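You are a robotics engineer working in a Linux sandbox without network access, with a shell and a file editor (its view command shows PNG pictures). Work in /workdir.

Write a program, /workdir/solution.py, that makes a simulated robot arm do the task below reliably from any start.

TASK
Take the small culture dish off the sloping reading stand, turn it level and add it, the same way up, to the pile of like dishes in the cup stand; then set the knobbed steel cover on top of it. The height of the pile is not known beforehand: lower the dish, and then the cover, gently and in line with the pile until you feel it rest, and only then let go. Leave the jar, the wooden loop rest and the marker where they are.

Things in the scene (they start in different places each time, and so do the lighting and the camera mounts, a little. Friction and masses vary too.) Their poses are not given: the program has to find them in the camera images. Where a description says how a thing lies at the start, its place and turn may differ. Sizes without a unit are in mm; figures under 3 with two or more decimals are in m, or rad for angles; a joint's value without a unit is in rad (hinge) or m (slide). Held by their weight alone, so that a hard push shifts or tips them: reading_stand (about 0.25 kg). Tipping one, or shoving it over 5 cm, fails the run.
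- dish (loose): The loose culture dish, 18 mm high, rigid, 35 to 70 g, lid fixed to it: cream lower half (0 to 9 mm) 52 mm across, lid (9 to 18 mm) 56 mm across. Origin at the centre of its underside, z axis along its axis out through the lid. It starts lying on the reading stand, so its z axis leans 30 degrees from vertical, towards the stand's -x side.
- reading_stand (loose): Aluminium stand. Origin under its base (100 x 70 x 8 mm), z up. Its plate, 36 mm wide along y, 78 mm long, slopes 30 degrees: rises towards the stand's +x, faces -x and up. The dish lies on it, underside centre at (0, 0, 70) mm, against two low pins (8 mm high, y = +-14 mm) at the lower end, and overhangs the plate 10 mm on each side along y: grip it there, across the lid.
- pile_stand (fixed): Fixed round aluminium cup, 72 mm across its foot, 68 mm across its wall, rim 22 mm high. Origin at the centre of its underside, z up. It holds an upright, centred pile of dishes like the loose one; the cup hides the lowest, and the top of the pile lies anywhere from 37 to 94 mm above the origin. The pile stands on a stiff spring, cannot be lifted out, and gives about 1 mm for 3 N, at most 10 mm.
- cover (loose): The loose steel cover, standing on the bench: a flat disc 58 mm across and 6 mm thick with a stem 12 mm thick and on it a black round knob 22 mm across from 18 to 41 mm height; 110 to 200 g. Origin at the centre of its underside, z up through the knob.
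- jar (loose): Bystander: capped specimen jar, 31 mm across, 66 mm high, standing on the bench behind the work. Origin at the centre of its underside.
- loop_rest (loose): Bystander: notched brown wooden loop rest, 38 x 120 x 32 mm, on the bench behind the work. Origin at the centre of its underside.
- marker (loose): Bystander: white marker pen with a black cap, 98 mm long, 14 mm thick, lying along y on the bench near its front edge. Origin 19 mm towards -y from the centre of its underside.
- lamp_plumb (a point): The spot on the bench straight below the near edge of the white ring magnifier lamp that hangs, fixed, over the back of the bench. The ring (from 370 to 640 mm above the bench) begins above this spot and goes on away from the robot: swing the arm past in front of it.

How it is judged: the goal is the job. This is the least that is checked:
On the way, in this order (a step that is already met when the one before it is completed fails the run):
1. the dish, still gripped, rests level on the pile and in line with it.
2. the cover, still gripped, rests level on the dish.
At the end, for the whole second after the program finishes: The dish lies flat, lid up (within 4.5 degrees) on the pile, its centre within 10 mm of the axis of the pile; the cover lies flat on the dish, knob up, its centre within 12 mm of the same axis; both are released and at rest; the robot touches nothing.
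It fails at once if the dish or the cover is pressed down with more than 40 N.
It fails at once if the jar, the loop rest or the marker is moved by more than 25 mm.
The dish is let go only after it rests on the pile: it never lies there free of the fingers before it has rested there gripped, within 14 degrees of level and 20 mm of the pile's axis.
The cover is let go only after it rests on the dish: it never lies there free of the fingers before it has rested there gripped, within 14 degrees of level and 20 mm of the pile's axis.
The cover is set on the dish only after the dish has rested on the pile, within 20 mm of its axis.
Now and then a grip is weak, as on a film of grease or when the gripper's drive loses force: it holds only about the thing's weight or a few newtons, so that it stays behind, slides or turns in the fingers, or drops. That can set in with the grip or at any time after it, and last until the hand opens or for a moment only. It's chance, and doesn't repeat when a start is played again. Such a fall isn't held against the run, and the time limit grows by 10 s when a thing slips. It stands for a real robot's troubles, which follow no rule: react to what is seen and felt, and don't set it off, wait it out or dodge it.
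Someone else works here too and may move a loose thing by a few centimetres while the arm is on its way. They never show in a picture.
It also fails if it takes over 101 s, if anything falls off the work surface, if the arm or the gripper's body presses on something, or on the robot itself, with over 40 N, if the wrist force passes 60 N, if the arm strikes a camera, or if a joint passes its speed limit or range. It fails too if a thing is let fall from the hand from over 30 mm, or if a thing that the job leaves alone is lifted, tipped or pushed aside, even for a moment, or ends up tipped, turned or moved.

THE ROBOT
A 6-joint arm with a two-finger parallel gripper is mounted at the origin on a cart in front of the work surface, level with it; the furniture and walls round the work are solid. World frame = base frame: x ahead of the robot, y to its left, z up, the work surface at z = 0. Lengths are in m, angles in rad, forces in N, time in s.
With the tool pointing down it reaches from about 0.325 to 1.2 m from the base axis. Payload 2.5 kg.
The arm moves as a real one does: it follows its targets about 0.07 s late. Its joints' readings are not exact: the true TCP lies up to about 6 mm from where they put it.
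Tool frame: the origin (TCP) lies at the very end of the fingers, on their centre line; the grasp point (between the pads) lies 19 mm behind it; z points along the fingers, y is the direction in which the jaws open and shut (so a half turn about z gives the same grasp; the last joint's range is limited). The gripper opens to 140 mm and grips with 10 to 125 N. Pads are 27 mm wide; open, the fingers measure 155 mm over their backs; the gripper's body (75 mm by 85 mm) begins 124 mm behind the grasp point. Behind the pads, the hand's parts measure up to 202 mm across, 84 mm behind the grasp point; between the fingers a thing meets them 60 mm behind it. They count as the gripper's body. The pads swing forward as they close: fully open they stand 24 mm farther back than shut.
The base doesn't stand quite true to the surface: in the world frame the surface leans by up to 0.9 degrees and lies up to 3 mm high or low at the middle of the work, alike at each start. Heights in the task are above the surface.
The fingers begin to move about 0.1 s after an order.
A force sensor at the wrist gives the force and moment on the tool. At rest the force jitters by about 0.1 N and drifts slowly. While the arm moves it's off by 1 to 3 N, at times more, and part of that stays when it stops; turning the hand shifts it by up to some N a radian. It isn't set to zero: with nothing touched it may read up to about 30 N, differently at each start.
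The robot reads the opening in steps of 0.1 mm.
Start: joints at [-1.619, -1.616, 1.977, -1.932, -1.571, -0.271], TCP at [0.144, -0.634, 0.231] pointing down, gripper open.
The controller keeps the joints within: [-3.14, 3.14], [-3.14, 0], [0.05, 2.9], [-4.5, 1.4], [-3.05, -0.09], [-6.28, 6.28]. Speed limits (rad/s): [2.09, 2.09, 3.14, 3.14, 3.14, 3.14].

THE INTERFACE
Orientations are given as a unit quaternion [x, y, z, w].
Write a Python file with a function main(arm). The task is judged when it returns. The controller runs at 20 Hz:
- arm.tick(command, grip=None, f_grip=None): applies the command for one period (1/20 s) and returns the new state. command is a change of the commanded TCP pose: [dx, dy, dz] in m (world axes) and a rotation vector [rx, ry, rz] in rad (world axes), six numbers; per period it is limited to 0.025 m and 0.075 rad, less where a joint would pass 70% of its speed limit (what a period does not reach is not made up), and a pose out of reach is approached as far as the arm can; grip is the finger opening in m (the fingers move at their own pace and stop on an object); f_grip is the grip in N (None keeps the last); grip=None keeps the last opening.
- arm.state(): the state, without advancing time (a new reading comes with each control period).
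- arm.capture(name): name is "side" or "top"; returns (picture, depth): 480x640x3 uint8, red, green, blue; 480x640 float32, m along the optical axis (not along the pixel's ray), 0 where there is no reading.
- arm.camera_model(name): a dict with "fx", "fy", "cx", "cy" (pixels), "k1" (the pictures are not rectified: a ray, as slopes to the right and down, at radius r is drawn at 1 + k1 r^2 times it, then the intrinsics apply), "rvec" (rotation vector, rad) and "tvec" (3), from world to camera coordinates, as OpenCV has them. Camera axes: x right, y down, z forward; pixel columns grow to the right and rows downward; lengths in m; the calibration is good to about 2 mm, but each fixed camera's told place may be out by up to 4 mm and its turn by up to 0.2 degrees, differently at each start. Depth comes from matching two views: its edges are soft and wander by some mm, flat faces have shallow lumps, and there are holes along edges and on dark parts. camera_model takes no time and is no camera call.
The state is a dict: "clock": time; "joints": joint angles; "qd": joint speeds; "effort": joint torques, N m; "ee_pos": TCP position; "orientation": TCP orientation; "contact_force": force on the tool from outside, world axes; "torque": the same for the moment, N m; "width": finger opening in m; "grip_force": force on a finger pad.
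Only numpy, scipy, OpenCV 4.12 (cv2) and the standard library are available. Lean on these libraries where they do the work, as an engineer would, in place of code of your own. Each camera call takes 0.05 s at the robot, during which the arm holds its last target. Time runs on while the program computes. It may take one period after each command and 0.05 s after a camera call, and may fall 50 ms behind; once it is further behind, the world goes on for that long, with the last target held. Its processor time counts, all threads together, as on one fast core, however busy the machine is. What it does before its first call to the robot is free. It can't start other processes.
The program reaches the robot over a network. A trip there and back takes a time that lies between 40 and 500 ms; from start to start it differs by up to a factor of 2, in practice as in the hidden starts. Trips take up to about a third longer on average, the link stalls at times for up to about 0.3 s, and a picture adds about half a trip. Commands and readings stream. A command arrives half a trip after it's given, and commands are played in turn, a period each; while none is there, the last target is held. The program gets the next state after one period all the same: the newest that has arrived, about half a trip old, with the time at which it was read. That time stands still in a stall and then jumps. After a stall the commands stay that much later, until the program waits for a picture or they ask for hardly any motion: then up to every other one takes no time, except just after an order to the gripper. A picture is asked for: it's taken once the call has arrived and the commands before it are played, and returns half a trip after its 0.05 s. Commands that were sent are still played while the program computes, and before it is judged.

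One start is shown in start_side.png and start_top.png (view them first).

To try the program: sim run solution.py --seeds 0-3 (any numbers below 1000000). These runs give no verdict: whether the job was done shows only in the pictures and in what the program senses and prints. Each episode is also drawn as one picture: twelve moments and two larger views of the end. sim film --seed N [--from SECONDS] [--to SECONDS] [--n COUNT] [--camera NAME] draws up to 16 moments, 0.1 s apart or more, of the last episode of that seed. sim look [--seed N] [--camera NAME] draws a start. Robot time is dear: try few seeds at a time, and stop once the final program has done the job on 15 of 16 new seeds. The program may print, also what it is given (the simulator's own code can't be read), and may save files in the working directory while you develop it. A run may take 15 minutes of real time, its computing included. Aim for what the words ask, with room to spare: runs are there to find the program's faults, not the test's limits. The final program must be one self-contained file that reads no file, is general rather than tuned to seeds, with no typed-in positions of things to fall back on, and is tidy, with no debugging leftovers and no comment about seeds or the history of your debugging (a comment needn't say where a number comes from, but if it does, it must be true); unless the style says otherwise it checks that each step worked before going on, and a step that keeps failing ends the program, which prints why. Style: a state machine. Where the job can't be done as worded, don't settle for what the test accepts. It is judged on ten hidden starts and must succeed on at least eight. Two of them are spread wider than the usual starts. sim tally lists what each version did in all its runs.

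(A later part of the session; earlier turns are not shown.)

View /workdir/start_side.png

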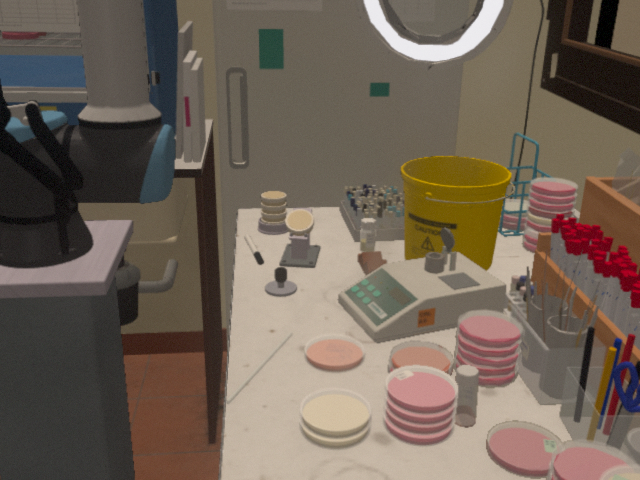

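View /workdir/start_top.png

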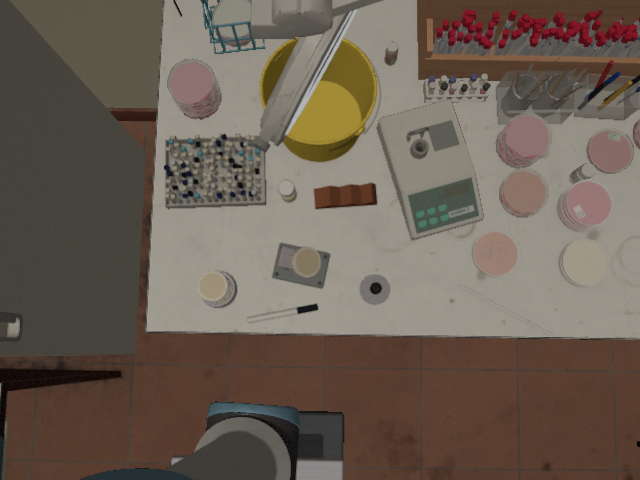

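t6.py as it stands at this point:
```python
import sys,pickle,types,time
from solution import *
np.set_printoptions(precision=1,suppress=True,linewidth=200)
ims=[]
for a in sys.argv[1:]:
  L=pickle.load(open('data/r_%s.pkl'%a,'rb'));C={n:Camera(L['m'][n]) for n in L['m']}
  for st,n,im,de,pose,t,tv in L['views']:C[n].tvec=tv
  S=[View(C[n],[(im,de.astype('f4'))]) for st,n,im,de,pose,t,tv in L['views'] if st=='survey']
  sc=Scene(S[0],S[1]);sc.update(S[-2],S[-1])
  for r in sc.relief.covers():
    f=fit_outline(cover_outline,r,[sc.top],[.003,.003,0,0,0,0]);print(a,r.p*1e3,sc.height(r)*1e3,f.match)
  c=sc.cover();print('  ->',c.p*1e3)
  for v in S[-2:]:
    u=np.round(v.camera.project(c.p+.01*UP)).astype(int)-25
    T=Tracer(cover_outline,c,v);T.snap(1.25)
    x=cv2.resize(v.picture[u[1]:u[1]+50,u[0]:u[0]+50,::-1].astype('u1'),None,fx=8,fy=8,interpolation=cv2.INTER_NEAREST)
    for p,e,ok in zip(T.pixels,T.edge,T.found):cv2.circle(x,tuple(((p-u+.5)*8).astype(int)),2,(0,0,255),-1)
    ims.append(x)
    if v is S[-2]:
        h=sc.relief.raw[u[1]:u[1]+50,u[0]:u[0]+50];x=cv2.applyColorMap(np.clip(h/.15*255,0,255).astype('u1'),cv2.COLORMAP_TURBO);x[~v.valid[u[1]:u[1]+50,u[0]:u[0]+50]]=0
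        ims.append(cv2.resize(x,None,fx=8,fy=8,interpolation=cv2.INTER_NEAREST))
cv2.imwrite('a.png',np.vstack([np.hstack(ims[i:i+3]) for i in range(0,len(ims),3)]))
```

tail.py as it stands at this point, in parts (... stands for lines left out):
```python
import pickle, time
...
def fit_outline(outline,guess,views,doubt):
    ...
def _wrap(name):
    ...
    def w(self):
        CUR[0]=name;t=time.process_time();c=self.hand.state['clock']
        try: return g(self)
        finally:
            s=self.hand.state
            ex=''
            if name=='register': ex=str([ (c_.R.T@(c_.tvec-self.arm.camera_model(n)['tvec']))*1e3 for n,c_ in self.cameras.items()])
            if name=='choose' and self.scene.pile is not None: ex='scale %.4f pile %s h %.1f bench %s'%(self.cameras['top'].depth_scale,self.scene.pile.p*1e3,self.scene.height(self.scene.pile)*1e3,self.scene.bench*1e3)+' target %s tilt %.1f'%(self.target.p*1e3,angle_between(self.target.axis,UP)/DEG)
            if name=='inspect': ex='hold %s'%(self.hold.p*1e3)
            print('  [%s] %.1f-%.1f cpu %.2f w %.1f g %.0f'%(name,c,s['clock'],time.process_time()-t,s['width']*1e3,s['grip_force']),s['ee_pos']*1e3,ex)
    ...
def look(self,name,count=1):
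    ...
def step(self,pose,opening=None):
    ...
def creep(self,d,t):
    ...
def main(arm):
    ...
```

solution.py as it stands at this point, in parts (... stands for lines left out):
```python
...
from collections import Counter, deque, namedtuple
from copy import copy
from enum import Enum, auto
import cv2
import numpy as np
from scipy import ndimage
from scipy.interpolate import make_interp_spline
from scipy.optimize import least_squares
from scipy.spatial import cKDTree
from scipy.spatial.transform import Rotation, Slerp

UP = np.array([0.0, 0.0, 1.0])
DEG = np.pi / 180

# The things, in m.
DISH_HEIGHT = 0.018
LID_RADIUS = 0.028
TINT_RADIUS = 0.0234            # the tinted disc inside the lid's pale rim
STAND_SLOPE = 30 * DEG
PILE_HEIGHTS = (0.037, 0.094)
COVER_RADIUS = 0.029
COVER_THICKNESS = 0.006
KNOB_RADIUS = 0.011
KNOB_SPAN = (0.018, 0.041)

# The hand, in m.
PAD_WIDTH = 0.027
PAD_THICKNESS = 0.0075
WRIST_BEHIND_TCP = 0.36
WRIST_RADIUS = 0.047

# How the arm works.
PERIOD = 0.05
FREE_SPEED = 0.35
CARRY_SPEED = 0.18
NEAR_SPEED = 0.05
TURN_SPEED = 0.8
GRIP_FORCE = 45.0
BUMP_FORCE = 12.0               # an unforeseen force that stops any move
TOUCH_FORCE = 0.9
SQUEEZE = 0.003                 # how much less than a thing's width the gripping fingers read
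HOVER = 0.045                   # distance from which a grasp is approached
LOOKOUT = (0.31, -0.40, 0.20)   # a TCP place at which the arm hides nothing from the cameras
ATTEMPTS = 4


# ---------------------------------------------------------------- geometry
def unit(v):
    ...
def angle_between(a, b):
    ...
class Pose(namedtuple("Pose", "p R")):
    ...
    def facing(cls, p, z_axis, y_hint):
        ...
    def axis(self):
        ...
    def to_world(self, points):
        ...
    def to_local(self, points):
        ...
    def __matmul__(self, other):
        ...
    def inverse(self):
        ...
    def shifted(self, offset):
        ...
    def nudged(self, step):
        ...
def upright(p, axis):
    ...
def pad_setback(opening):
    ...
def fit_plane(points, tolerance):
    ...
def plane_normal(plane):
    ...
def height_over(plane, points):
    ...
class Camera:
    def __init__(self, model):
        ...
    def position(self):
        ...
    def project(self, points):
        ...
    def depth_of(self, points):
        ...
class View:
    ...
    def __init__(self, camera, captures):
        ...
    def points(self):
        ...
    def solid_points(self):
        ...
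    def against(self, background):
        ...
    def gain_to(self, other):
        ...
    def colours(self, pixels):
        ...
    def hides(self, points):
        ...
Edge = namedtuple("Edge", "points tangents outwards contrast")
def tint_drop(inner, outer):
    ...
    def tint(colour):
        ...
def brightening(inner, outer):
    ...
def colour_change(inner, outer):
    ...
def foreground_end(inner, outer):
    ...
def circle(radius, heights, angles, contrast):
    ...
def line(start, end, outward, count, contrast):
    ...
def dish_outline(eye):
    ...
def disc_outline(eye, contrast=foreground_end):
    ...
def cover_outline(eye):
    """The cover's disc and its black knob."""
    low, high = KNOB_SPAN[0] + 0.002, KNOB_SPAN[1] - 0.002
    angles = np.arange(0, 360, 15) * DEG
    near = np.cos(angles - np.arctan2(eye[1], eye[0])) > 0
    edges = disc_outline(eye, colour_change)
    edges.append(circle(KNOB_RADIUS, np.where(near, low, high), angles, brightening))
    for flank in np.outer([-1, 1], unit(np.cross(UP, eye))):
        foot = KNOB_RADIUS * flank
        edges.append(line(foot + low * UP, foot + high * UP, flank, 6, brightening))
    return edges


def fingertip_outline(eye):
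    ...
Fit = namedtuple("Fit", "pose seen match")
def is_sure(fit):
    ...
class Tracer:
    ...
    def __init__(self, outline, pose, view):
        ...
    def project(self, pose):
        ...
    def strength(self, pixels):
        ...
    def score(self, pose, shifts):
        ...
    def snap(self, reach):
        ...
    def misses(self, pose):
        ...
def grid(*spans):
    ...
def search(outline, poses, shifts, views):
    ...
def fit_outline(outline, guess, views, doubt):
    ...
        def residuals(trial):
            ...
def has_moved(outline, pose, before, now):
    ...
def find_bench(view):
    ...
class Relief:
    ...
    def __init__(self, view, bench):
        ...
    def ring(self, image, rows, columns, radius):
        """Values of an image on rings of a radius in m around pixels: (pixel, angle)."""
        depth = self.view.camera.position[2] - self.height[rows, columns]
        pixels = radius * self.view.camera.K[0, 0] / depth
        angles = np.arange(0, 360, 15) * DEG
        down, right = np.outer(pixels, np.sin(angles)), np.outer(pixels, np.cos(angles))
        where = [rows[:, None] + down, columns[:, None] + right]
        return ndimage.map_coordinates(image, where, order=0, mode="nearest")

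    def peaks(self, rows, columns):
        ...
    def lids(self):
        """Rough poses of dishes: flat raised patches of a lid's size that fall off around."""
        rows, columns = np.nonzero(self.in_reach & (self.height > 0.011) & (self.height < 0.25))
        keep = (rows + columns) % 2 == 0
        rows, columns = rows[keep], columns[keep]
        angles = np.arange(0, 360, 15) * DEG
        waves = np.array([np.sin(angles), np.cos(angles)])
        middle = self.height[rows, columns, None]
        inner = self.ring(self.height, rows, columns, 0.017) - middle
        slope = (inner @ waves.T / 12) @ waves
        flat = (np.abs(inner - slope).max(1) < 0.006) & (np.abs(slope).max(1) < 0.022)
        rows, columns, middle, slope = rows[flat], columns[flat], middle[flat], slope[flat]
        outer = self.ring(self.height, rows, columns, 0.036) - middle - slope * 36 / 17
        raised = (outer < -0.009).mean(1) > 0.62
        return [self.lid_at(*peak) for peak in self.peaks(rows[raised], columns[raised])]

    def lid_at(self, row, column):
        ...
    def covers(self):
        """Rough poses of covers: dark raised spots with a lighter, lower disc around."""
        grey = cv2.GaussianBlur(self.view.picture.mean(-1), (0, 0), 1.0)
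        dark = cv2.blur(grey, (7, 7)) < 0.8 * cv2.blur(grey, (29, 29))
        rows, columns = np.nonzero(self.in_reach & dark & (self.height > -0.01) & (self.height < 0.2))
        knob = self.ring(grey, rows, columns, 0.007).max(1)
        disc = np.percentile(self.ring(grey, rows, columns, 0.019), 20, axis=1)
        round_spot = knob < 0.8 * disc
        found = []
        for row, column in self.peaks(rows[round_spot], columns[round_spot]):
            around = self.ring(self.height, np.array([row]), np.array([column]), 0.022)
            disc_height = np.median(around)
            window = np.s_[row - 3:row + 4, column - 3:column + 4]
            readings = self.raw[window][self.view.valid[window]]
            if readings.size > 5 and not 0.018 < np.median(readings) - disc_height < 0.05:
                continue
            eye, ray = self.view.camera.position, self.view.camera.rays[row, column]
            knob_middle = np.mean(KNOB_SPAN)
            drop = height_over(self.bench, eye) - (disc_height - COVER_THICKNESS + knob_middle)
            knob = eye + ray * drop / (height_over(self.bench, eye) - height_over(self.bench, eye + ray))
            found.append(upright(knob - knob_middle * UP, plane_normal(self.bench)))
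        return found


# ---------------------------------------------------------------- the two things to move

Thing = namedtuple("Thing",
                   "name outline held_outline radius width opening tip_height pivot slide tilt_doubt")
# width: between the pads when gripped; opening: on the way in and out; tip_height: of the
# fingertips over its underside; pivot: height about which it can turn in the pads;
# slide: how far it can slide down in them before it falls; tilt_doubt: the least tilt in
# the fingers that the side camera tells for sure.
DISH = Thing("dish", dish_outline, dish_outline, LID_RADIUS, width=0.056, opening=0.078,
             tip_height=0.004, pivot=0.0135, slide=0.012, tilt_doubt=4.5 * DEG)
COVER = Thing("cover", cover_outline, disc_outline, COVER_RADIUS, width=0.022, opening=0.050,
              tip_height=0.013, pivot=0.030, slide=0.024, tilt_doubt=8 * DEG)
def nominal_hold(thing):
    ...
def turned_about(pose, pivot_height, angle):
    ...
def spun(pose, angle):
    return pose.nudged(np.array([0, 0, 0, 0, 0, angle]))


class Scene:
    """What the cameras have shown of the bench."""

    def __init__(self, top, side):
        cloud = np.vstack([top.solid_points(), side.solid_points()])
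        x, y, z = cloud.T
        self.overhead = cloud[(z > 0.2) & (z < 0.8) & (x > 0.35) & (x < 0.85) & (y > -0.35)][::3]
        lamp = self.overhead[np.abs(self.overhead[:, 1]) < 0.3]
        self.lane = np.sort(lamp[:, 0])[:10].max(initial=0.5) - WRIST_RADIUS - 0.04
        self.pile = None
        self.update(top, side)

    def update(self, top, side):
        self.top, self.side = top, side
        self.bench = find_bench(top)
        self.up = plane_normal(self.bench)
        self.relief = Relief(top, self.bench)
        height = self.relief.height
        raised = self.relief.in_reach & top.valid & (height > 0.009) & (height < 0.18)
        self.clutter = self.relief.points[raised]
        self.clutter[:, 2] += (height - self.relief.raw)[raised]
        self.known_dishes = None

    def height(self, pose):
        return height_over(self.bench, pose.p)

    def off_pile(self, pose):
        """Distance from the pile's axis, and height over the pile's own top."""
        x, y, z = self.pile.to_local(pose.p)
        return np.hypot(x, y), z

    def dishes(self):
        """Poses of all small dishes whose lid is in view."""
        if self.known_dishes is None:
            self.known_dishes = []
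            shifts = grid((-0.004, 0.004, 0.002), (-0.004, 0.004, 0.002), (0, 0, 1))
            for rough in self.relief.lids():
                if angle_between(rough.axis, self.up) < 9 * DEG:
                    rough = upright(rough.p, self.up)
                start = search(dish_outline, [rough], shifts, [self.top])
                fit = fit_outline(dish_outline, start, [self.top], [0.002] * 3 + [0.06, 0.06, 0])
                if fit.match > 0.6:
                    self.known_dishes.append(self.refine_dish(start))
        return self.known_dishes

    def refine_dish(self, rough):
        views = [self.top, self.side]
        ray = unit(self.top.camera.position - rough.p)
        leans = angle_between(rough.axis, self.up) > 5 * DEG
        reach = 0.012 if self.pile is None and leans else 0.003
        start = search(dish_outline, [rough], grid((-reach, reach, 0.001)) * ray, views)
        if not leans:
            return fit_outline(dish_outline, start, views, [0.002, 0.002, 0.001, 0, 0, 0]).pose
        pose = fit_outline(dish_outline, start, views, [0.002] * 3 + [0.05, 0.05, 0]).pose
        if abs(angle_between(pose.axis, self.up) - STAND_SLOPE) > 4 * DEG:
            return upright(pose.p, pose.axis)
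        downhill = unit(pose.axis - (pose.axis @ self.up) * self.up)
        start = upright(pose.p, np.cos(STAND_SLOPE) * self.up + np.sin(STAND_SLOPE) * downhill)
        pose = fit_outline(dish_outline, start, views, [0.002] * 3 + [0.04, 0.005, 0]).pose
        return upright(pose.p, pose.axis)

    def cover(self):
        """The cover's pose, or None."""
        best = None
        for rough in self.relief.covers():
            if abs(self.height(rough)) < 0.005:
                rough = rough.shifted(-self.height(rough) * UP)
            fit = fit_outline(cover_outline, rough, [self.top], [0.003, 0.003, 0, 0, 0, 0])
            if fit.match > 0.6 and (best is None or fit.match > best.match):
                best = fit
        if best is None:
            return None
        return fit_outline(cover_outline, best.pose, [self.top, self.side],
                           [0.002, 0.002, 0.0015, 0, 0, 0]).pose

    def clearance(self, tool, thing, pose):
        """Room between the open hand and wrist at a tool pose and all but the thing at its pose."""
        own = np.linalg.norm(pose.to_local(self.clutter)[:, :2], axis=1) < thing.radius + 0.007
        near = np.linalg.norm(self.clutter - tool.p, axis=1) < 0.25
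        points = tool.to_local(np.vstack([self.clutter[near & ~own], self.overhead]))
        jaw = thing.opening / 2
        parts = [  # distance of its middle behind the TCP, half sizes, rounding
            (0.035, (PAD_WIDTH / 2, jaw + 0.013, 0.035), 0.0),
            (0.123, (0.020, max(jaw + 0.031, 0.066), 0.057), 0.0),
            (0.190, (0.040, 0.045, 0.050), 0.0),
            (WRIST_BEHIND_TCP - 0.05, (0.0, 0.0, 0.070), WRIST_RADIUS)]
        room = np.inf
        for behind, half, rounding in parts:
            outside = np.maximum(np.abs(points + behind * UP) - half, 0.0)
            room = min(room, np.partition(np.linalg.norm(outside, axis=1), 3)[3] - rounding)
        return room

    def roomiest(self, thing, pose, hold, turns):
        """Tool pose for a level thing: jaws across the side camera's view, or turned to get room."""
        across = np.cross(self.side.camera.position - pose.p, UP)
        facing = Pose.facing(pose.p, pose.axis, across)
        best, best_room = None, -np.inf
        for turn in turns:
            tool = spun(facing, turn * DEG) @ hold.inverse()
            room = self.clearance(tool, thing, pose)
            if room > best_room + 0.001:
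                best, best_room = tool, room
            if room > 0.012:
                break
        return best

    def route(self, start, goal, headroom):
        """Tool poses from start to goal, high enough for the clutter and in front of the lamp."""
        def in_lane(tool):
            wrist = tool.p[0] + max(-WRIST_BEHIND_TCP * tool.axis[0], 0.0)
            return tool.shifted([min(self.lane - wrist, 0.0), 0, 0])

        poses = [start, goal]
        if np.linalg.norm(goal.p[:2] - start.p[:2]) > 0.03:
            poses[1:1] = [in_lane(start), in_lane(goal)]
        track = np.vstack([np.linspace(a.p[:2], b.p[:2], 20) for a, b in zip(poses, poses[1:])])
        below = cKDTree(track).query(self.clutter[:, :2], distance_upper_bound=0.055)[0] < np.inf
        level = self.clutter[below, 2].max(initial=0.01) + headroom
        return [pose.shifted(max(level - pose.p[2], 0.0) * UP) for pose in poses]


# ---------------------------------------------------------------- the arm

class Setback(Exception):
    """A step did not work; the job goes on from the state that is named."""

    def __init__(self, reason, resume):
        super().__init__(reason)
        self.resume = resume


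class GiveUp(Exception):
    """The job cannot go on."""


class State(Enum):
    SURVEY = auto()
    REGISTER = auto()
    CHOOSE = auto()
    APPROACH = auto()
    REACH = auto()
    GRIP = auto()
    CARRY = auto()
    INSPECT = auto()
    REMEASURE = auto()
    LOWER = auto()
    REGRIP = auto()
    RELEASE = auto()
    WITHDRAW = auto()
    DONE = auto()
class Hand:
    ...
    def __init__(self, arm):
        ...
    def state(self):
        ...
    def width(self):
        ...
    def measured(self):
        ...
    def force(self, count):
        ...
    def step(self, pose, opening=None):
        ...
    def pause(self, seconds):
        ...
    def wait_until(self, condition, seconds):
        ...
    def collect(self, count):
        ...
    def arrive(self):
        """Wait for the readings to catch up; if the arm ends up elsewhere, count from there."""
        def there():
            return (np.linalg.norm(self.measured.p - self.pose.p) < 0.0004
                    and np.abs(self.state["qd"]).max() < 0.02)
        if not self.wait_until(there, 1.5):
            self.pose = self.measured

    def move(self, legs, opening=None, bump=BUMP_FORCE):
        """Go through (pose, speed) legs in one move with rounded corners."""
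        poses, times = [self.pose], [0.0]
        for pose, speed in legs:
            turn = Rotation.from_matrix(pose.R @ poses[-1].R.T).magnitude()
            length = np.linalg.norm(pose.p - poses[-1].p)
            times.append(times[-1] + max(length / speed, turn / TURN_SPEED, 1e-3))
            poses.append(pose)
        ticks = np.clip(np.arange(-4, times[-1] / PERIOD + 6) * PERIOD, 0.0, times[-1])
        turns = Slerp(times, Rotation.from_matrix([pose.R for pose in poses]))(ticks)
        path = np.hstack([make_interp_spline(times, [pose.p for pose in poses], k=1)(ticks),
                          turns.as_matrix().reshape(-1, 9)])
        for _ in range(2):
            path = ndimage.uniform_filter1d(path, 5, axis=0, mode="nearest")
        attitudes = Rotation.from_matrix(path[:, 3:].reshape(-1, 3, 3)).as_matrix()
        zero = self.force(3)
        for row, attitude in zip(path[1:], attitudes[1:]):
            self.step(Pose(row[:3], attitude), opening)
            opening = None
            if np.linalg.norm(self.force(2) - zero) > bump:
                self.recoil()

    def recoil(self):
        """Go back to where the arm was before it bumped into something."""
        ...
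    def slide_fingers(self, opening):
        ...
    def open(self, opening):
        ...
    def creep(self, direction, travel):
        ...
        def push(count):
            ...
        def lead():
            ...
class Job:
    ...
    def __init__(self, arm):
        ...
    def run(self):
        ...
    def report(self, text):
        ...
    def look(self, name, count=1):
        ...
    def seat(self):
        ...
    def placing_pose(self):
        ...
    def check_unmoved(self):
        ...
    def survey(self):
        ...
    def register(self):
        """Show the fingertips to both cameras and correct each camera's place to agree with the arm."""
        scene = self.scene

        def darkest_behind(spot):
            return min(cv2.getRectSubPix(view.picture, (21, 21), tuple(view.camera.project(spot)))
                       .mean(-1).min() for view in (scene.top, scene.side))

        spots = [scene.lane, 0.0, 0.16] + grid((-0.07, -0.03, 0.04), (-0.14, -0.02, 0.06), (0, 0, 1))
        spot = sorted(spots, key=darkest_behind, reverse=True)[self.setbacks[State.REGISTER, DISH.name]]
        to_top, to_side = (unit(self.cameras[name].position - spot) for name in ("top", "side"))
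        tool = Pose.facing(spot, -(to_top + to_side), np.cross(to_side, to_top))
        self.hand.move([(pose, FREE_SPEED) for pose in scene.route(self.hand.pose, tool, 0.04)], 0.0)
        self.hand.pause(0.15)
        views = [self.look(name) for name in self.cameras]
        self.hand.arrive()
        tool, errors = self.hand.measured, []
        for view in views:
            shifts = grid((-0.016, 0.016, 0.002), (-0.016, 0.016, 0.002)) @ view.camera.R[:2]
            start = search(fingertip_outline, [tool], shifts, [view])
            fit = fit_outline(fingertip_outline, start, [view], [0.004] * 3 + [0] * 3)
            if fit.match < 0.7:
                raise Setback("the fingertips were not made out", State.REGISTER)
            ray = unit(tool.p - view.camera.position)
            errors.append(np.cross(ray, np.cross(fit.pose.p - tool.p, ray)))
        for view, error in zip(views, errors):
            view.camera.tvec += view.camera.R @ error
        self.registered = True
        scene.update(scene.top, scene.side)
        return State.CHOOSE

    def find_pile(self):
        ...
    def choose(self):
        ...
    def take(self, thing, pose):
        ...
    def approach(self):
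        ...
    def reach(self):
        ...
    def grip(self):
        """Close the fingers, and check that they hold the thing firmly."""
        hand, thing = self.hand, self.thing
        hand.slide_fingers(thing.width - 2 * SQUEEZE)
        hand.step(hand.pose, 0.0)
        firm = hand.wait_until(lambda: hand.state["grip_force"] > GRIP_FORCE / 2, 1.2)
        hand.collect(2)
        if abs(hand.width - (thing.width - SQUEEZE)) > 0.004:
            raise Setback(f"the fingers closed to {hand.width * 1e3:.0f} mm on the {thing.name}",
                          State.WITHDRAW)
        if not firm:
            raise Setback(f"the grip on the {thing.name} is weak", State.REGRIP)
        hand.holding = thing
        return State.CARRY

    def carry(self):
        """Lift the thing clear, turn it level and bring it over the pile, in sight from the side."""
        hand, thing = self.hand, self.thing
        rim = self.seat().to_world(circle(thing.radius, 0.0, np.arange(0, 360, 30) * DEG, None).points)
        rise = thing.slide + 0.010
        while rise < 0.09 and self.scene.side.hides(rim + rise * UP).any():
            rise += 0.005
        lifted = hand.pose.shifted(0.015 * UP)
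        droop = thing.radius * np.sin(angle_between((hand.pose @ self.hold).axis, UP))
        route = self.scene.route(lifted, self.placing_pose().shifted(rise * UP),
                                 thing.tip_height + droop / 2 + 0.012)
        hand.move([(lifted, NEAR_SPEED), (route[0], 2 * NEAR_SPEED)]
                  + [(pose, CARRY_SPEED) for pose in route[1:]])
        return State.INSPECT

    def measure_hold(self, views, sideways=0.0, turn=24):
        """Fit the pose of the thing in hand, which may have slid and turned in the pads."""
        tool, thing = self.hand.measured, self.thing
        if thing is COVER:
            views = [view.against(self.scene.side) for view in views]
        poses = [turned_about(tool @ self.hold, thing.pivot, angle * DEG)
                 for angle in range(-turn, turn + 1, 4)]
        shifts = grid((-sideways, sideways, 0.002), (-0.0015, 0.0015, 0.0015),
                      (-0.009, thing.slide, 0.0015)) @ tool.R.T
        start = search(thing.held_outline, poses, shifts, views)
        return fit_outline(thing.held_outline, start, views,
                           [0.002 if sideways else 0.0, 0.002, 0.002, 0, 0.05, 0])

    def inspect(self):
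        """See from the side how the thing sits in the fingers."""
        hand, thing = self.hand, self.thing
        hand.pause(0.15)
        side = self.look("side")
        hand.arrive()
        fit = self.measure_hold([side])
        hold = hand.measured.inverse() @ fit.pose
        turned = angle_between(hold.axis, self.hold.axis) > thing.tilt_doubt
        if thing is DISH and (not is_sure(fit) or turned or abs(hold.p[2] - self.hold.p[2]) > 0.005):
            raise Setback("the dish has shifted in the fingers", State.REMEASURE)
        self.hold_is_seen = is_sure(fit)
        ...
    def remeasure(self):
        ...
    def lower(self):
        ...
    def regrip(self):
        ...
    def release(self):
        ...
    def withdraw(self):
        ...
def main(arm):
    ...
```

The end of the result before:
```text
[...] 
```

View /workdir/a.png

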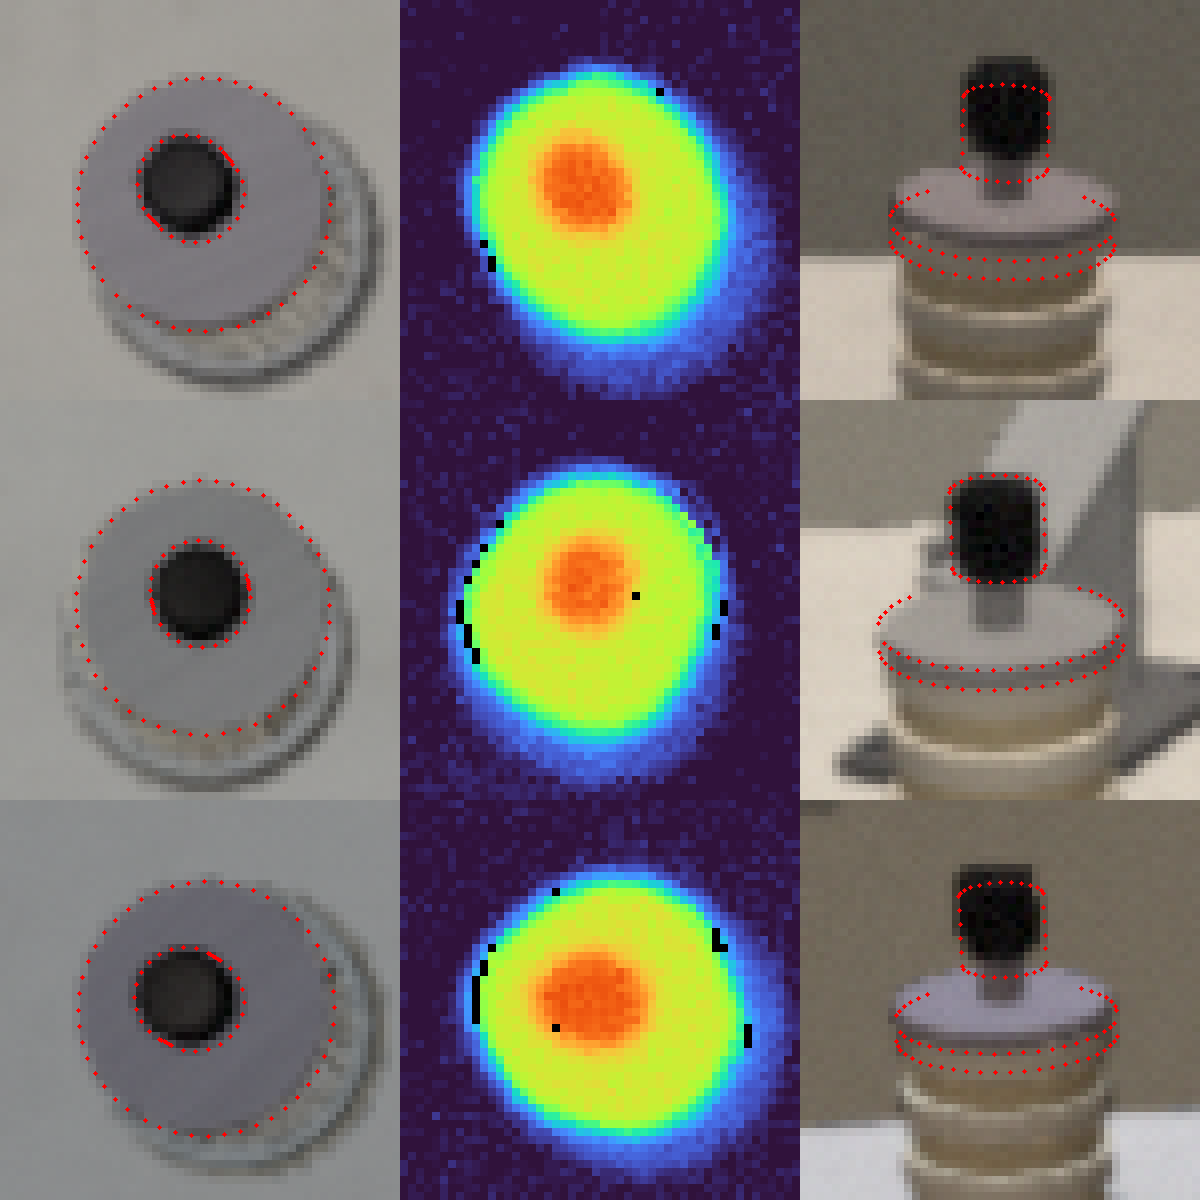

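```bash
cd /workdir; python3 - <<'E'
s=open('solution.py').read()
def rep(a,b):
    global s
    assert s.count(a)==1,(s.count(a),a)
    s=s.replace(a,b)
def between(a,b,new):
    global s
    i=s.index(a);j=s.index(b,i);s=s[:i]+new+s[j:]
rep("GRIP_FORCE = 45.0\n","GRIP_FORCE = 35.0\nWEAK_GRIP = 0.65 * GRIP_FORCE\n")
rep("SQUEEZE = 0.003 ","SQUEEZE = 0.003 ")
between("        found = []\n        for row, column in self.peaks(rows[round_spot]","\n\n# ---------------------------------------------------------------- the two things",'''        poses = [self.cover_at(*peak) for peak in self.peaks(rows[round_spot], columns[round_spot])]
        return [pose for pose in poses if pose is not None]

    def cover_at(self, row, column):
        camera = self.view.camera
        eye, ray = camera.position, camera.rays[row, column]
        eye_height = height_over(self.bench, eye)
        fall = ray / (eye_height - height_over(self.bench, eye + ray))
        knob_middle = np.mean(KNOB_SPAN)
        ring = circle(0.020, COVER_THICKNESS - knob_middle, RING, None).points
        base = np.median(self.ring(self.height, np.array([row]), np.array([column]), 0.020))
        for _ in range(2):
            knob = eye + fall * (eye_height - base - knob_middle)
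            disc = ndimage.map_coordinates(self.height, camera.project(knob + ring).T[::-1], order=1)
            base = np.median(disc) - COVER_THICKNESS
        window = np.s_[row - 3:row + 4, column - 3:column + 4]
        readings = self.raw[window][self.view.valid[window]]
        if readings.size > 5 and not 0.022 < np.median(readings) - base < 0.055:
            return None
        return upright(knob - knob_middle * UP, plane_normal(self.bench))
''')
rep("DEG = np.pi / 180\n","DEG = np.pi / 180\nRING = np.arange(0, 360, 15) * DEG\n")
rep('''        angles = np.arange(0, 360, 15) * DEG
        down, right = np.outer(pixels, np.sin(angles)), np.outer(pixels, np.cos(angles))''','''        down, right = np.outer(pixels, np.sin(RING)), np.outer(pixels, np.cos(RING))''')
rep('''        angles = np.arange(0, 360, 15) * DEG
        waves = np.array([np.sin(angles), np.cos(angles)])''','''        waves = np.array([np.sin(RING), np.cos(RING)])''')
rep("slope = (inner @ waves.T / 12) @ waves","slope = (inner @ waves.T * 2 / len(RING)) @ waves")
rep('''    angles = np.arange(0, 360, 15) * DEG
    near = np.cos(angles - np.arctan2(eye[1], eye[0])) > 0
''','''    near = np.cos(RING - np.arctan2(eye[1], eye[0])) > 0
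''')
rep("np.where(near, low, high), angles, brightening","np.where(near, low, high), RING, brightening")
rep("np.arange(0, 360, 30) * DEG","RING")
rep('''        return fit_outline(cover_outline, best.pose, [self.top, self.side],
                           [0.002, 0.002, 0.0015, 0, 0, 0]).pose''','''        views = [self.top, self.side]
        along_ray = grid((-0.005, 0.005, 0.001)) * unit(self.top.camera.position - best.pose.p)
        start = search(cover_outline, [best.pose], along_ray, views)
        return fit_outline(cover_outline, start, views, [0.002, 0.002, 0.0015, 0, 0, 0]).pose''')
# registration near the dish
rep('''        spots = [scene.lane, 0.0, 0.16] + grid((-0.07, -0.03, 0.04), (-0.14, -0.02, 0.06), (0, 0, 1))
''','''        stand_lids = [pose for pose in scene.relief.lids() if abs(scene.height(pose) - STAND_HEIGHT) < 0.01
                      and abs(angle_between(pose.axis, scene.up) - STAND_SLOPE) < 12 * DEG]
        if not stand_lids:
            raise Setback("no dish is seen on the reading stand", State.SURVEY)
        over_dish = np.array([scene.lane, stand_lids[0].p[1], 0.16])
        spots = over_dish + grid((-0.06, -0.02, 0.04), (-0.06, 0.0, 0.03), (0, 0, 1))
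''')
rep("STAND_SLOPE = 30 * DEG\n","STAND_SLOPE = 30 * DEG\nSTAND_HEIGHT = 0.070\n")
rep("    GRIP = auto()\n    CARRY","    GRIP = auto()\n    LIFT = auto()\n    PUT_BACK = auto()\n    CARRY")
rep("def move(self, legs, opening=None, bump=BUMP_FORCE):\n        \"\"\"Go through (pose, speed) legs in one move with rounded corners.\"\"\"",
    "def move(self, legs, opening=None, bump=BUMP_FORCE, watch=None):\n        \"\"\"Go through (pose, speed) legs in one move with rounded corners, calling watch on the way.\"\"\"")
rep("                self.recoil()\n","                self.recoil()\n            if watch:\n                watch()\n")
rep('hand.state["grip_force"] > GRIP_FORCE / 2','hand.state["grip_force"] > WEAK_GRIP')
between('''        hand.holding = thing
        return State.CARRY''',"    def measure_hold",'''        hand.holding = thing
        return State.LIFT

    def carry_route(self):
        """Tool poses that take the thing over the pile, to where the side camera sees it."""
        hand, thing = self.hand, self.thing
        rim = self.seat().to_world(circle(thing.radius, 0.0, RING, None).points)
        rise = thing.slide + 0.010
        while rise < 0.09 and self.scene.side.hides(rim + rise * UP).any():
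            rise += 0.005
        droop = thing.radius * np.sin(angle_between((hand.pose @ self.hold).axis, UP))
        return self.scene.route(hand.pose, self.placing_pose().shifted(rise * UP),
                                thing.tip_height + droop / 2 + 0.012)

    def lift(self):
        """Lift the thing straight up, so that it lands where it was if it slips."""
        hand = self.hand

        def watch_grip():
            if max(state["grip_force"] for state in list(hand.readings)[-2:]) < WEAK_GRIP:
                raise Setback(f"the grip on the {self.thing.name} has weakened", State.PUT_BACK)

        height = max(self.carry_route()[0].p[2] - hand.pose.p[2], 0.015)
        hand.move([(hand.pose.shifted(0.015 * UP), NEAR_SPEED),
                   (hand.pose.shifted(height * UP), 2 * NEAR_SPEED)], watch=watch_grip)
        return State.CARRY

    def put_back(self):
        """Set a weakly held thing down where it was lifted from."""
        hand = self.hand
        near = self.grasp.shifted((self.thing.slide + 0.005) * UP)
        if hand.pose.p[2] > near.p[2]:
            hand.move([(near, 2 * NEAR_SPEED)], bump=5.0)
        hand.creep(-UP, hand.pose.p[2] - self.grasp.p[2])
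        return State.REGRIP

    def carry(self):
        """Turn the thing level and bring it over the pile."""
        route = self.carry_route()
        self.hand.move([(route[0], NEAR_SPEED)] + [(pose, CARRY_SPEED) for pose in route[1:]])
        return State.INSPECT

''')
open('solution.py','w').write(s)
t=open('tail.py').read()
t=t.replace("CUR[0]=name;t=","CUR[0]=name;n0=len(LOG['ticks']);t=").replace("            if name=='inspect'","            if name in('lift','carry','lower','put_back'): ex='min grip %.0f'%min([x[1]['grip_force'] for x in LOG['ticks'][n0:]]+[99])\n            if name in('survey','release','withdraw','reach','approach','grip'): ex=None\n            if name=='inspect'").replace("            print('  [%s]","            if ex is not None: print('  [%s]")
open('tail.py','w').write(t)
E
python3 t6.py 109036 101587 109800 107954;  cat solution.py tail.py > dbg.py; sim run dbg.py --seeds 6-11 | cut -c1-220
```

```text
109036 [541.   21.5  84.2] 78.02550494670882 0.7976190476190477
  -> [541.   20.8  83.8]
101587 [643.4 -55.1   3.3] -4.154491238296196 0.16883116883116883
101587 [501.9 -98.6  85.4] 78.24054360389721 0.6904761904761905
  -> [502.3 -97.7  84.1]
109800 [447.5  65.9  82.3] 79.76393401622762 0.7738095238095238
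  -> [446.2  65.1  85.2]
107954 [ 583.7 -147.    75.1] 78.48151773214342 0.8571428571428571
  -> [ 582.3 -146.    81.4]
seed 6: ran (44.1 s, 1.36 s of it while the program computed)
  peaks (forces smoothed over 0.04 s; joint_speed as a share of its limit): {'wrist_N': 5.23, 'joint_speed': 0.34}
  printed:
          fit register fingertip_outline 1 p [449.8  10.9 159.3] d [-0.7  0.6 -0.7] ang 0.0 tilt 139.3 seen 1.00 match 1.00
          fit register fingertip_outline 1 p [454.   10.1 163.8] d [-0.7  0.8  0.1] ang 0.0 tilt 139.3 seen 1.00 match 1.00
      [register] 0.0-5.3 cpu 0.35 w 0.0 g 0 [450.6   8.3 160. ] [array([-0.8,  2.5,  0.2]), array([3.4, 1.1, 4.1])]
      [choose] 5.3-5.3 cpu 1.09 w 0.0 g 0 [450.6   8.3 160. ] scale 0.9980 pile [ 524.8 -148.6   41.3] h 36.7 bench [0.6 7.1 5.3] target [510.7   2.1  74.6] tilt 30.5
      [lift] 10.7-11.9 cpu 0.03 w 52.6 g 35 [510.5   1.5 112. ] min grip 34
      [carry] 11.9-13.2 cpu 0.03 w 52.6 g 35 [ 511.  -119.3  126.1] min grip 35
          fit inspect dish_outline 1 p [ 523.8 -148.5  123.8] d [ 0.4 -0.   0.6] ang 0.4 tilt 0.8 seen 1.00 match 0.98
      [inspect] 13.2-14.0 cpu 0.08 w 52.6 g 35 [ 524.8 -148.6  126.1] hold [0.  1.1 2.3]
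          creep 6.9 mm push 4.0
          fit lower dish_outline 1 p [ 525.  -148.7   41.7] d [ 0.1 -0.  -0.4] ang 1.5 tilt 1.9 seen 1.00 match 0.98
     19.6 s  the dish rests on the pile, pressed with 4.0 N
      [lower] 14.0-19.6 cpu 0.19 w 52.6 g 35 [ 526.  -148.8   42.9] min grip 35
     24.4 s  the dish lies on the pile, 2.0 mm off its axis
      [choose] 24.4-24.4 cpu 0.71 w 77.9 g 0 [ 310. -400.  200.] scale 0.9980 pile [ 524.8 -148.6   41.3] h 36.8 bench [0.9 7.  5.1] target [ 431.4 -236.7    3.2] tilt 0.4
      [lift] 29.8-31.1 cpu 0.05 w 19.5 g 34 [ 431.4 -236.9   75.4] min grip 34
      [carry] 31.1-32.3 cpu 0.04 w 19.5 g 34 [ 503.9 -159.2  103.9] min grip 34
          fit inspect disc_outline 1 p [ 523.7 -150.6   91.5] d [ 0.7 -0.1 -0.2] ang 0.0 tilt 3.5 seen 1.00 match 0.88
      [inspect] 32.3-33.0 cpu 0.12 w 19.5 g 34 [ 524.7 -148.7  106.1] hold [ 0.   0.8 14.6]
          creep 8.7 mm push 4.3
          fit lower disc_outline 1 p [ 524.6 -148.8   57.2] d [-0.4  0.  -1.2] ang 2.5 tilt 2.1 seen 1.00 match 0.81
     37.8 s  the cover rests on the pile, pressed with 4.3 N
      [lower] 33.0-37.8 cpu 0.21 w 19.5 g 34 [ 525.8 -149.    71.4] min grip 34
     42.5 s  done: the cover lies on the dish, 0.3 mm off the axis
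      [choose] 42.5-42.5 cpu 0.14 w 50.0 g 0 [ 310. -400.  200.] scale 0.9980 pile [ 524.8 -148.6   41.3] h 36.8 bench [1.  6.8 5. ] target [ 431.4 -236.7    3.2] tilt 0.4
    log 137477
seed 7: ran (52.25 s, 1.1 s of it while the program computed)
  peaks (forces smoothed over 0.04 s; joint_speed as a share of its limit): {'wrist_N': 14.25, 'joint_speed': 0.41}
  printed:
          fit register fingertip_outline 1 p [ 449.  -113.9  158.8] d [-0.4  0.4 -1.1] ang 0.0 tilt 142.9 seen 1.00 match 1.00
          fit register fingertip_outline 1 p [ 447.  -115.2  161.7] d [-0.4  0.2 -0.1] ang 0.0 tilt 142.9 seen 1.00 match 0.92
      [register] 0.0-4.3 cpu 0.28 w 0.0 g 0 [ 449.3 -116.3  160. ] [array([-0.4,  2.4, -0. ]), array([-2.3,  0.6,  1.9])]
      [choose] 4.3-4.3 cpu 1.20 w 0.0 g 0 [ 449.3 -116.3  160. ] scale 1.0013 pile [464.   57.7  57.7] h 54.4 bench [-0.4  8.6  3. ] target [526.2 -60.3  73.8] tilt 30.5
      [lift] 9.6-10.1 cpu 0.03 w 54.6 g 3 [525.7 -60.8  78.3] min grip 3
     10.1 s  LIFT: the grip on the dish has weakened
          creep 14.2 mm push 13.9
      [put_back] 10.1-16.2 cpu 0.10 w 52.2 g 38 [526.6 -61.5  78.6] min grip 37
      [regrip] 16.2-17.4 cpu 0.02 w 77.9 g 0 [525.9 -60.9  76.2] 
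      [lift] 18.4-19.5 cpu 0.04 w 52.6 g 35 [525.9 -61.  116. ] min grip 34
      [carry] 19.5-20.9 cpu 0.05 w 52.6 g 35 [467.7  47.9 122.9] min grip 35
          fit inspect dish_outline 1 p [461.1  57.8 120.3] d [-1.4  0.1  0.3] ang 0.7 tilt 1.2 seen 1.00 match 1.00
      [inspect] 20.9-21.5 cpu 0.08 w 52.6 g 35 [464.   57.7 122.9] hold [0.  2.9 2.6]
          creep 7.4 mm push 4.0
          fit lower dish_outline 1 p [463.8  57.7  57.1] d [-0.4  0.   0.6] ang 0.2 tilt 0.7 seen 1.00 match 1.00
     26.3 s  the dish rests on the pile, pressed with 4.0 N
      [lower] 21.5-26.3 cpu 0.21 w 52.6 g 35 [467.   57.5  59.1] min grip 35
     30.9 s  the dish lies on the pile, 1.6 mm off its axis
      [choose] 30.9-30.9 cpu 0.71 w 77.9 g 0 [ 310. -400.  200.] scale 1.0013 pile [464.   57.7  57.7] h 54.4 bench [-0.8  8.   3.3] target [ 503.5 -270.6    2.7] tilt 0.5
      [lift] 36.4-37.9 cpu 0.04 w 19.5 g 34 [ 503.5 -270.6  103.7] min grip 34
      [carry] 37.9-40.2 cpu 0.05 w 19.5 g 34 [465.8  41.8 121.9] min grip 34
          fit inspect disc_outline 1 p [462.   57.7 107. ] d [-0.5  0.   0.3] ang 0.4 tilt 0.1 seen 1.00 match 0.84
      [inspect] 40.2-40.8 cpu 0.18 w 19.5 g 34 [463.9  57.5 122.6] hold [ 0.   2.  15.6]
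          creep 10.1 mm push 4.4
          fit lower disc_outline 1 p [461.2  53.6  71.4] d [-1.3  0.2  0.9] ang 0.3 tilt 7.2 seen 1.00 match 0.76
     45.6 s  the cover rests on the pile, pressed with 4.4 N
      [lower] 40.8-45.6 cpu 0.22 w 19.5 g 34 [466.1  57.3  87.3] min grip 34
     50.7 s  done: the cover lies on the dish, 3.2 mm off the axis
      [choose] 50.7-50.7 cpu 0.19 w 50.0 g 0 [ 310. -400.  226.] scale 1.0013 pile [464.   57.7  57.7] h 54.5 bench [0.8 8.7 2.4] target [ 503.5 -270.6    2.7] tilt 0.5
    log 134554
seed 8: ran (40.56 s, 1.09 s of it while the program computed)
  peaks (forces smoothed over 0.04 s; joint_speed as a share of its limit): {'wrist_N': 5.06, 'joint_speed': 0.35}; upsets: ['cover was moved 16 mm at 12.6 s']
  printed:
          fit register fingertip_outline 1 p [450.   55.1 159.3] d [-0.7  0.9 -0.7] ang 0.0 tilt 138.5 seen 1.00 match 0.94
          fit register fingertip_outline 1 p [451.3  54.6 160.4] d [0.6 0.4 0.4] ang 0.0 tilt 138.5 seen 1.00 match 1.00
      [register] 0.0-4.7 cpu 0.31 w 0.0 g 0 [450.7  54.2 160. ] [array([-0.8,  0.8,  0. ]), array([0.6, 0.1, 0.4])]
      [choose] 4.7-4.7 cpu 0.96 w 0.0 g 0 [450.7  54.2 160. ] scale 1.0011 pile [ 518.4 -166.3   51.5] h 47.9 bench [-2.5  7.6  6.2] target [475.2  51.   75.4] tilt 30.5
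      [lift] 9.6-10.7 cpu 0.04 w 52.6 g 35 [475.1  50.3 118.3] min grip 34
      [carry] 10.7-12.5 cpu 0.04 w 52.6 g 35 [ 508.7 -149.7  124.9] min grip 35
          fit inspect dish_outline 1 p [ 518.1 -166.2  122.6] d [-0.2  0.   0.7] ang 0.8 tilt 1.2 seen 1.00 match 0.94
      [inspect] 12.5-13.1 cpu 0.08 w 52.6 g 35 [ 518.4 -166.3  124.8] hold [0.  0.2 2.2]
          creep 6.7 mm push 3.6
          fit lower dish_outline 1 p [ 518.5 -166.4   51.4] d [ 0.  -0.   0.5] ang 1.1 tilt 1.5 seen 1.00 match 0.98
     17.5 s  the dish rests on the pile, pressed with 3.6 N
      [lower] 13.1-17.5 cpu 0.17 w 52.6 g 35 [ 518.7 -166.4   53.1] min grip 35
     21.7 s  the dish lies on the pile, 1.5 mm off its axis
      [choose] 21.7-21.7 cpu 0.49 w 77.9 g 0 [ 310. -400.  200.] scale 1.0011 pile [ 518.4 -166.3   51.5] h 47.9 bench [-3.9  8.5  7. ] target [ 453.4 -279.2    2.6] tilt 0.5
      [lift] 27.1-28.5 cpu 0.05 w 19.5 g 34 [ 453.5 -279.3   89.6] min grip 34
      [carry] 28.5-29.7 cpu 0.04 w 19.5 g 34 [ 512.4 -170.6  115.5] min grip 34
          fit inspect disc_outline 1 p [ 518.2 -166.3  101.8] d [-0.2  0.  -0. ] ang 1.4 tilt 1.0 seen 1.00 match 0.86
      [inspect] 29.7-30.3 cpu 0.11 w 19.5 g 34 [ 518.4 -166.5  116.3] hold [ 0.   0.2 14.4]
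          creep 9.0 mm push 4.1
          fit lower disc_outline 1 p [ 518.5 -166.5   67.1] d [-0.  0. -1.] ang 2.2 tilt 1.8 seen 1.00 match 0.81
     34.5 s  the cover rests on the pile, pressed with 4.1 N
      [lower] 30.3-34.5 cpu 0.26 w 19.5 g 34 [ 518.7 -166.6   81. ] min grip 34
     39.0 s  done: the cover lies on the dish, 0.5 mm off the axis
      [choose] 39.0-39.0 cpu 0.12 w 50.0 g 0 [ 310.  -400.   228.5] scale 1.0011 pile [ 518.4 -166.3   51.5] h 48.0 bench [-3.   7.8  6.3] target [ 453.4 -279.2    2.6] tilt 0.5
    log 114363
seed 9: ran (44.96 s, 1.02 s of it while the program computed)
  peaks (forces smoothed over 0.04 s; joint_speed as a share of its limit): {'wrist_N': 5.55, 'joint_speed': 0.39}; upsets: ['cover was moved 22 mm at 3.2 s']
  printed:
          fit register fingertip_outline 1 p [498.  -91.3 159.7] d [ 0.6 -0.5 -1. ] ang 0.0 tilt 141.8 seen 1.00 match 1.00
          fit register fingertip_outline 1 p [489.2 -93.8 160.7] d [-0.3  0.6  0.8] ang 0.0 tilt 141.8 seen 1.00 match 1.00
      [register] 0.0-4.6 cpu 0.42 w 0.0 g 0 [493.5 -94.8 160. ] [array([4.4, 3.5, 0.7]), array([-4.3,  0.5,  0.9])]
      [choose] 4.6-4.6 cpu 0.96 w 0.0 g 0 [493.5 -94.8 160. ] scale 1.0042 pile [517.8  57.1  43.4] h 38.5 bench [-2.1  7.8  5.6] target [ 481.1 -100.5   73.2] tilt 30.4
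      [lift] 9.3-10.5 cpu 0.04 w 52.6 g 35 [ 481.2 -101.3  114.4] min grip 34
      [carry] 10.5-11.9 cpu 0.04 w 52.6 g 35 [512.6  48.4 122.8] min grip 35
          fit inspect dish_outline 1 p [514.9  57.3 121.2] d [-1.3  0.1 -0.2] ang 1.4 tilt 1.8 seen 1.00 match 1.00
      [inspect] 11.9-12.5 cpu 0.08 w 52.6 g 35 [517.7  57.1 122.8] hold [0.  2.8 1.7]
          creep 7.9 mm push 4.3
          fit lower dish_outline 1 p [516.8  57.1  42.1] d [ 0.4 -0.   0.4] ang 1.6 tilt 2.1 seen 0.94 match 0.98
     17.9 s  the dish rests on the pile, pressed with 4.3 N
      [lower] 12.5-17.9 cpu 0.19 w 52.6 g 35 [520.7  56.9  43.4] min grip 35
     23.0 s  the dish lies on the pile, 0.6 mm off its axis
      [choose] 23.0-23.0 cpu 0.43 w 77.9 g 0 [ 310.  -400.1  200. ] scale 1.0042 pile [517.8  57.1  43.4] h 38.3 bench [-3.7  8.1  6.6] target [ 470.1 -276.5    2.2] tilt 0.5
      [lift] 28.6-30.2 cpu 0.05 w 19.5 g 34 [ 470.2 -276.7  112.3] min grip 34
      [carry] 30.2-32.6 cpu 0.06 w 19.5 g 34 [512.7  44.6 117.1] min grip 34
          fit inspect disc_outline 1 p [514.8  55.1 102.7] d [-1.2  0.1  0. ] ang 0.0 tilt 3.5 seen 1.00 match 0.83
      [inspect] 32.6-33.2 cpu 0.11 w 19.5 g 34 [517.7  56.9 117.1] hold [ 0.   2.7 14.3]
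          creep 9.1 mm push 4.1
          fit lower disc_outline 1 p [516.7  54.9  59.1] d [-1.1  0.1  0.6] ang 1.0 tilt 2.6 seen 0.91 match 0.83
     38.0 s  the cover rests on the pile, pressed with 4.1 N
      [lower] 33.2-38.0 cpu 0.25 w 19.5 g 34 [520.7  56.6  72.8] min grip 34
     43.4 s  done: the cover lies on the dish, 1.6 mm off the axis
      [choose] 43.4-43.4 cpu 0.12 w 50.0 g 0 [ 310.  -400.   227.2] scale 1.0042 pile [517.8  57.1  43.4] h 38.4 bench [-2.   8.2  5.6] target [ 470.1 -276.5    2.2] tilt 0.5
    log 108081
seed 10: ran (43.63 s, 1.12 s of it while the program computed)
  peaks (forces smoothed over 0.04 s; joint_speed as a share of its limit): {'wrist_N': 5.2, 'joint_speed': 0.34}
  printed:
          fit register fingertip_outline 1 p [449.7  56.8 159.5] d [ 0.4  0.4 -0.5] ang 0.0 tilt 138.1 seen 1.00 match 1.00
          fit register fingertip_outline 1 p [447.   54.3 163.7] d [-0.2  0.5  0. ] ang 0.0 tilt 138.1 seen 1.00 match 0.94
      [register] 0.0-5.2 cpu 0.36 w 0.0 g 0 [449.2  52.3 160. ] [array([0.5, 4.3, 0.7]), array([-2.2,  1.1,  4. ])]
      [choose] 5.2-5.2 cpu 1.16 w 0.0 g 0 [449.2  52.3 160. ] scale 0.9992 pile [ 498.4 -183.6   73.2] h 68.7 bench [-2.1 12.4  7.8] target [463.5  75.5  76.6] tilt 30.9
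      [lift] 10.1-11.2 cpu 0.05 w 52.5 g 35 [463.5  74.8 116.1] min grip 34
      [carry] 11.2-13.2 cpu 0.05 w 52.5 g 35 [ 496.5 -169.7  127.4] min grip 35
          fit inspect dish_outline 1 p [ 498.5 -183.5  124.2] d [ 0.1 -0.  -0.3] ang 0.8 tilt 1.5 seen 1.00 match 0.85
      [inspect] 13.2-13.8 cpu 0.11 w 52.5 g 35 [ 498.3 -183.5  127.4] hold [ 0.  -0.1  3.2]
          creep 7.3 mm push 3.7
          fit lower dish_outline 1 p [ 498.4 -183.7   72.9] d [-0.1 -0.   0.8] ang 0.3 tilt 1.0 seen 1.00 match 0.83
     18.6 s  the dish rests on the pile, pressed with 3.7 N
      [lower] 13.8-18.6 cpu 0.22 w 52.5 g 35 [ 498.4 -183.7   75.3] min grip 35
     23.0 s  the dish lies on the pile, 1.4 mm off its axis
      [choose] 23.0-23.0 cpu 0.39 w 77.9 g 0 [ 310. -400.  200.] scale 0.9992 pile [ 498.4 -183.6   73.2] h 68.6 bench [-1.6 12.5  7.7] target [ 472.3 -283.7    2.3] tilt 0.7
      [lift] 28.9-30.5 cpu 0.05 w 19.5 g 34 [ 472.2 -283.8   95.3] min grip 34
      [carry] 30.5-31.6 cpu 0.05 w 19.5 g 34 [ 491.1 -211.7  132.7] min grip 34
          fit inspect disc_outline 1 p [ 498.7 -183.7  123.1] d [ 0.3 -0.  -0.6] ang 1.8 tilt 1.1 seen 1.00 match 0.76
      [inspect] 31.6-32.3 cpu 0.17 w 19.5 g 34 [ 498.3 -183.9  138.1] hold [ 0.  -0.4 15. ]
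          creep 9.6 mm push 4.1
          fit lower disc_outline 1 p [ 498.  -183.8   88.4] d [-0.5  0.  -0.9] ang 2.3 tilt 1.6 seen 1.00 match 0.76
     37.2 s  the cover rests on the pile, pressed with 4.1 N
      [lower] 32.3-37.2 cpu 0.26 w 19.6 g 34 [ 498.2 -184.   102.8] min grip 34
     42.0 s  done: the cover lies on the dish, 1.2 mm off the axis
      [choose] 42.0-42.0 cpu 0.14 w 50.0 g 0 [ 310.  -400.   229.3] scale 0.9992 pile [ 498.4 -183.6   73.2] h 68.6 bench [-2.8 13.   8.4] target [ 472.3 -283.7    2.3] tilt 0.7
    log 123738
seed 11: ran (39.27 s, 1.07 s of it while the program computed)
  peaks (forces smoothed over 0.04 s; joint_speed as a share of its limit): {'wrist_N': 4.79, 'joint_speed': 0.36}
  printed:
          fit register fingertip_outline 1 p [443.4  31.  158.2] d [ 0.5 -0.7 -0.9] ang 0.0 tilt 138.6 seen 1.00 match 1.00
          fit register fingertip_outline 1 p [447.1  31.8 163.4] d [ 0.2  0.6 -0.3] ang 0.0 tilt 138.6 seen 1.00 match 1.00
      [register] 0.0-4.4 cpu 0.33 w 0.0 g 0 [448.8  29.7 160. ] [array([-5.5,  1.1, -0.3]), array([-1.8,  1.1,  3.7])]
      [choose] 4.4-4.4 cpu 1.02 w 0.0 g 0 [448.8  29.7 160. ] scale 0.9991 pile [ 478.8 -127.7   78.1] h 74.3 bench [-3.9  8.3  6.8] target [496.7  26.8  74.8] tilt 30.2
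      [lift] 9.7-10.9 cpu 0.04 w 52.6 g 35 [496.3  26.2 124.2] min grip 34
      [carry] 10.9-12.5 cpu 0.06 w 52.6 g 35 [ 479.4 -122.7  126.9] min grip 35
          fit inspect dish_outline 1 p [ 478.4 -127.6  124.9] d [-0.3  0.  -0.7] ang 0.6 tilt 1.1 seen 1.00 match 0.92
      [inspect] 12.5-13.0 cpu 0.13 w 52.6 g 35 [ 478.8 -127.6  126.9] hold [0.  0.3 2.1]
          creep 6.6 mm push 4.0
          fit lower dish_outline 1 p [ 479.8 -127.8   78.5] d [ 0.9 -0.1  0.8] ang 1.3 tilt 1.8 seen 1.00 match 0.94
     16.9 s  the dish rests on the pile, pressed with 4.0 N
      [lower] 13.0-16.9 cpu 0.25 w 52.6 g 35 [ 479.3 -127.8   79.8] min grip 35
     20.8 s  the dish lies on the pile, 3.3 mm off its axis
      [choose] 20.8-20.8 cpu 0.53 w 77.9 g 0 [ 310.  -399.9  199.9] scale 0.9991 pile [ 478.8 -127.7   78.1] h 74.4 bench [-4.1  8.9  6.8] target [ 470.5 -265.6    1.8] tilt 0.6
      [lift] 26.1-27.8 cpu 0.06 w 19.6 g 34 [ 470.5 -265.7  119.3] min grip 34
      [carry] 27.8-29.1 cpu 0.05 w 19.9 g 28 [ 478.2 -138.   141.4] min grip 28
          fit inspect disc_outline 1 p [ 478.7 -127.7  129.2] d [-0.  -0.   0.7] ang 0.3 tilt 0.8 seen 1.00 match 0.86
      [inspect] 29.1-29.6 cpu 0.11 w 19.9 g 28 [ 478.8 -127.8  142.9] hold [ 0.   0.  13.7]
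          creep 8.4 mm push 4.0
          fit lower disc_outline 1 p [ 480.4 -127.9   93.9] d [-0.   0.   0.1] ang 2.2 tilt 1.7 seen 1.00 match 0.72
     33.4 s  the cover rests on the pile, pressed with 4.0 N
      [lower] 29.6-33.4 cpu 0.24 w 20.0 g 28 [ 479.  -128.   107.6] min grip 28
     37.8 s  done: the cover lies on the dish, 1.4 mm off the axis
      [choose] 37.8-37.8 cpu 0.16 w 50.0 g 0 [ 310.  -400.   231.2] scale 0.9991 pile [ 478.8 -127.7   78.1] h 74.4 bench [-3.1  8.4  6.2] target [ 470.5 -265.6    1.8] tilt 0.6
    log 120231
seed 6 drawn, picture: /workdir/pics/film_25_6.png
seed 7 drawn, picture: /workdir/pics/film_25_7.png
seed 8 drawn, picture: /workdir/pics/film_25_8.png
seed 9 drawn, picture: /workdir/pics/film_25_9.png
seed 10 drawn, picture: /workdir/pics/film_25_10.png
seed 11 drawn, picture: /workdir/pics/film_25_11.png
6 run
```

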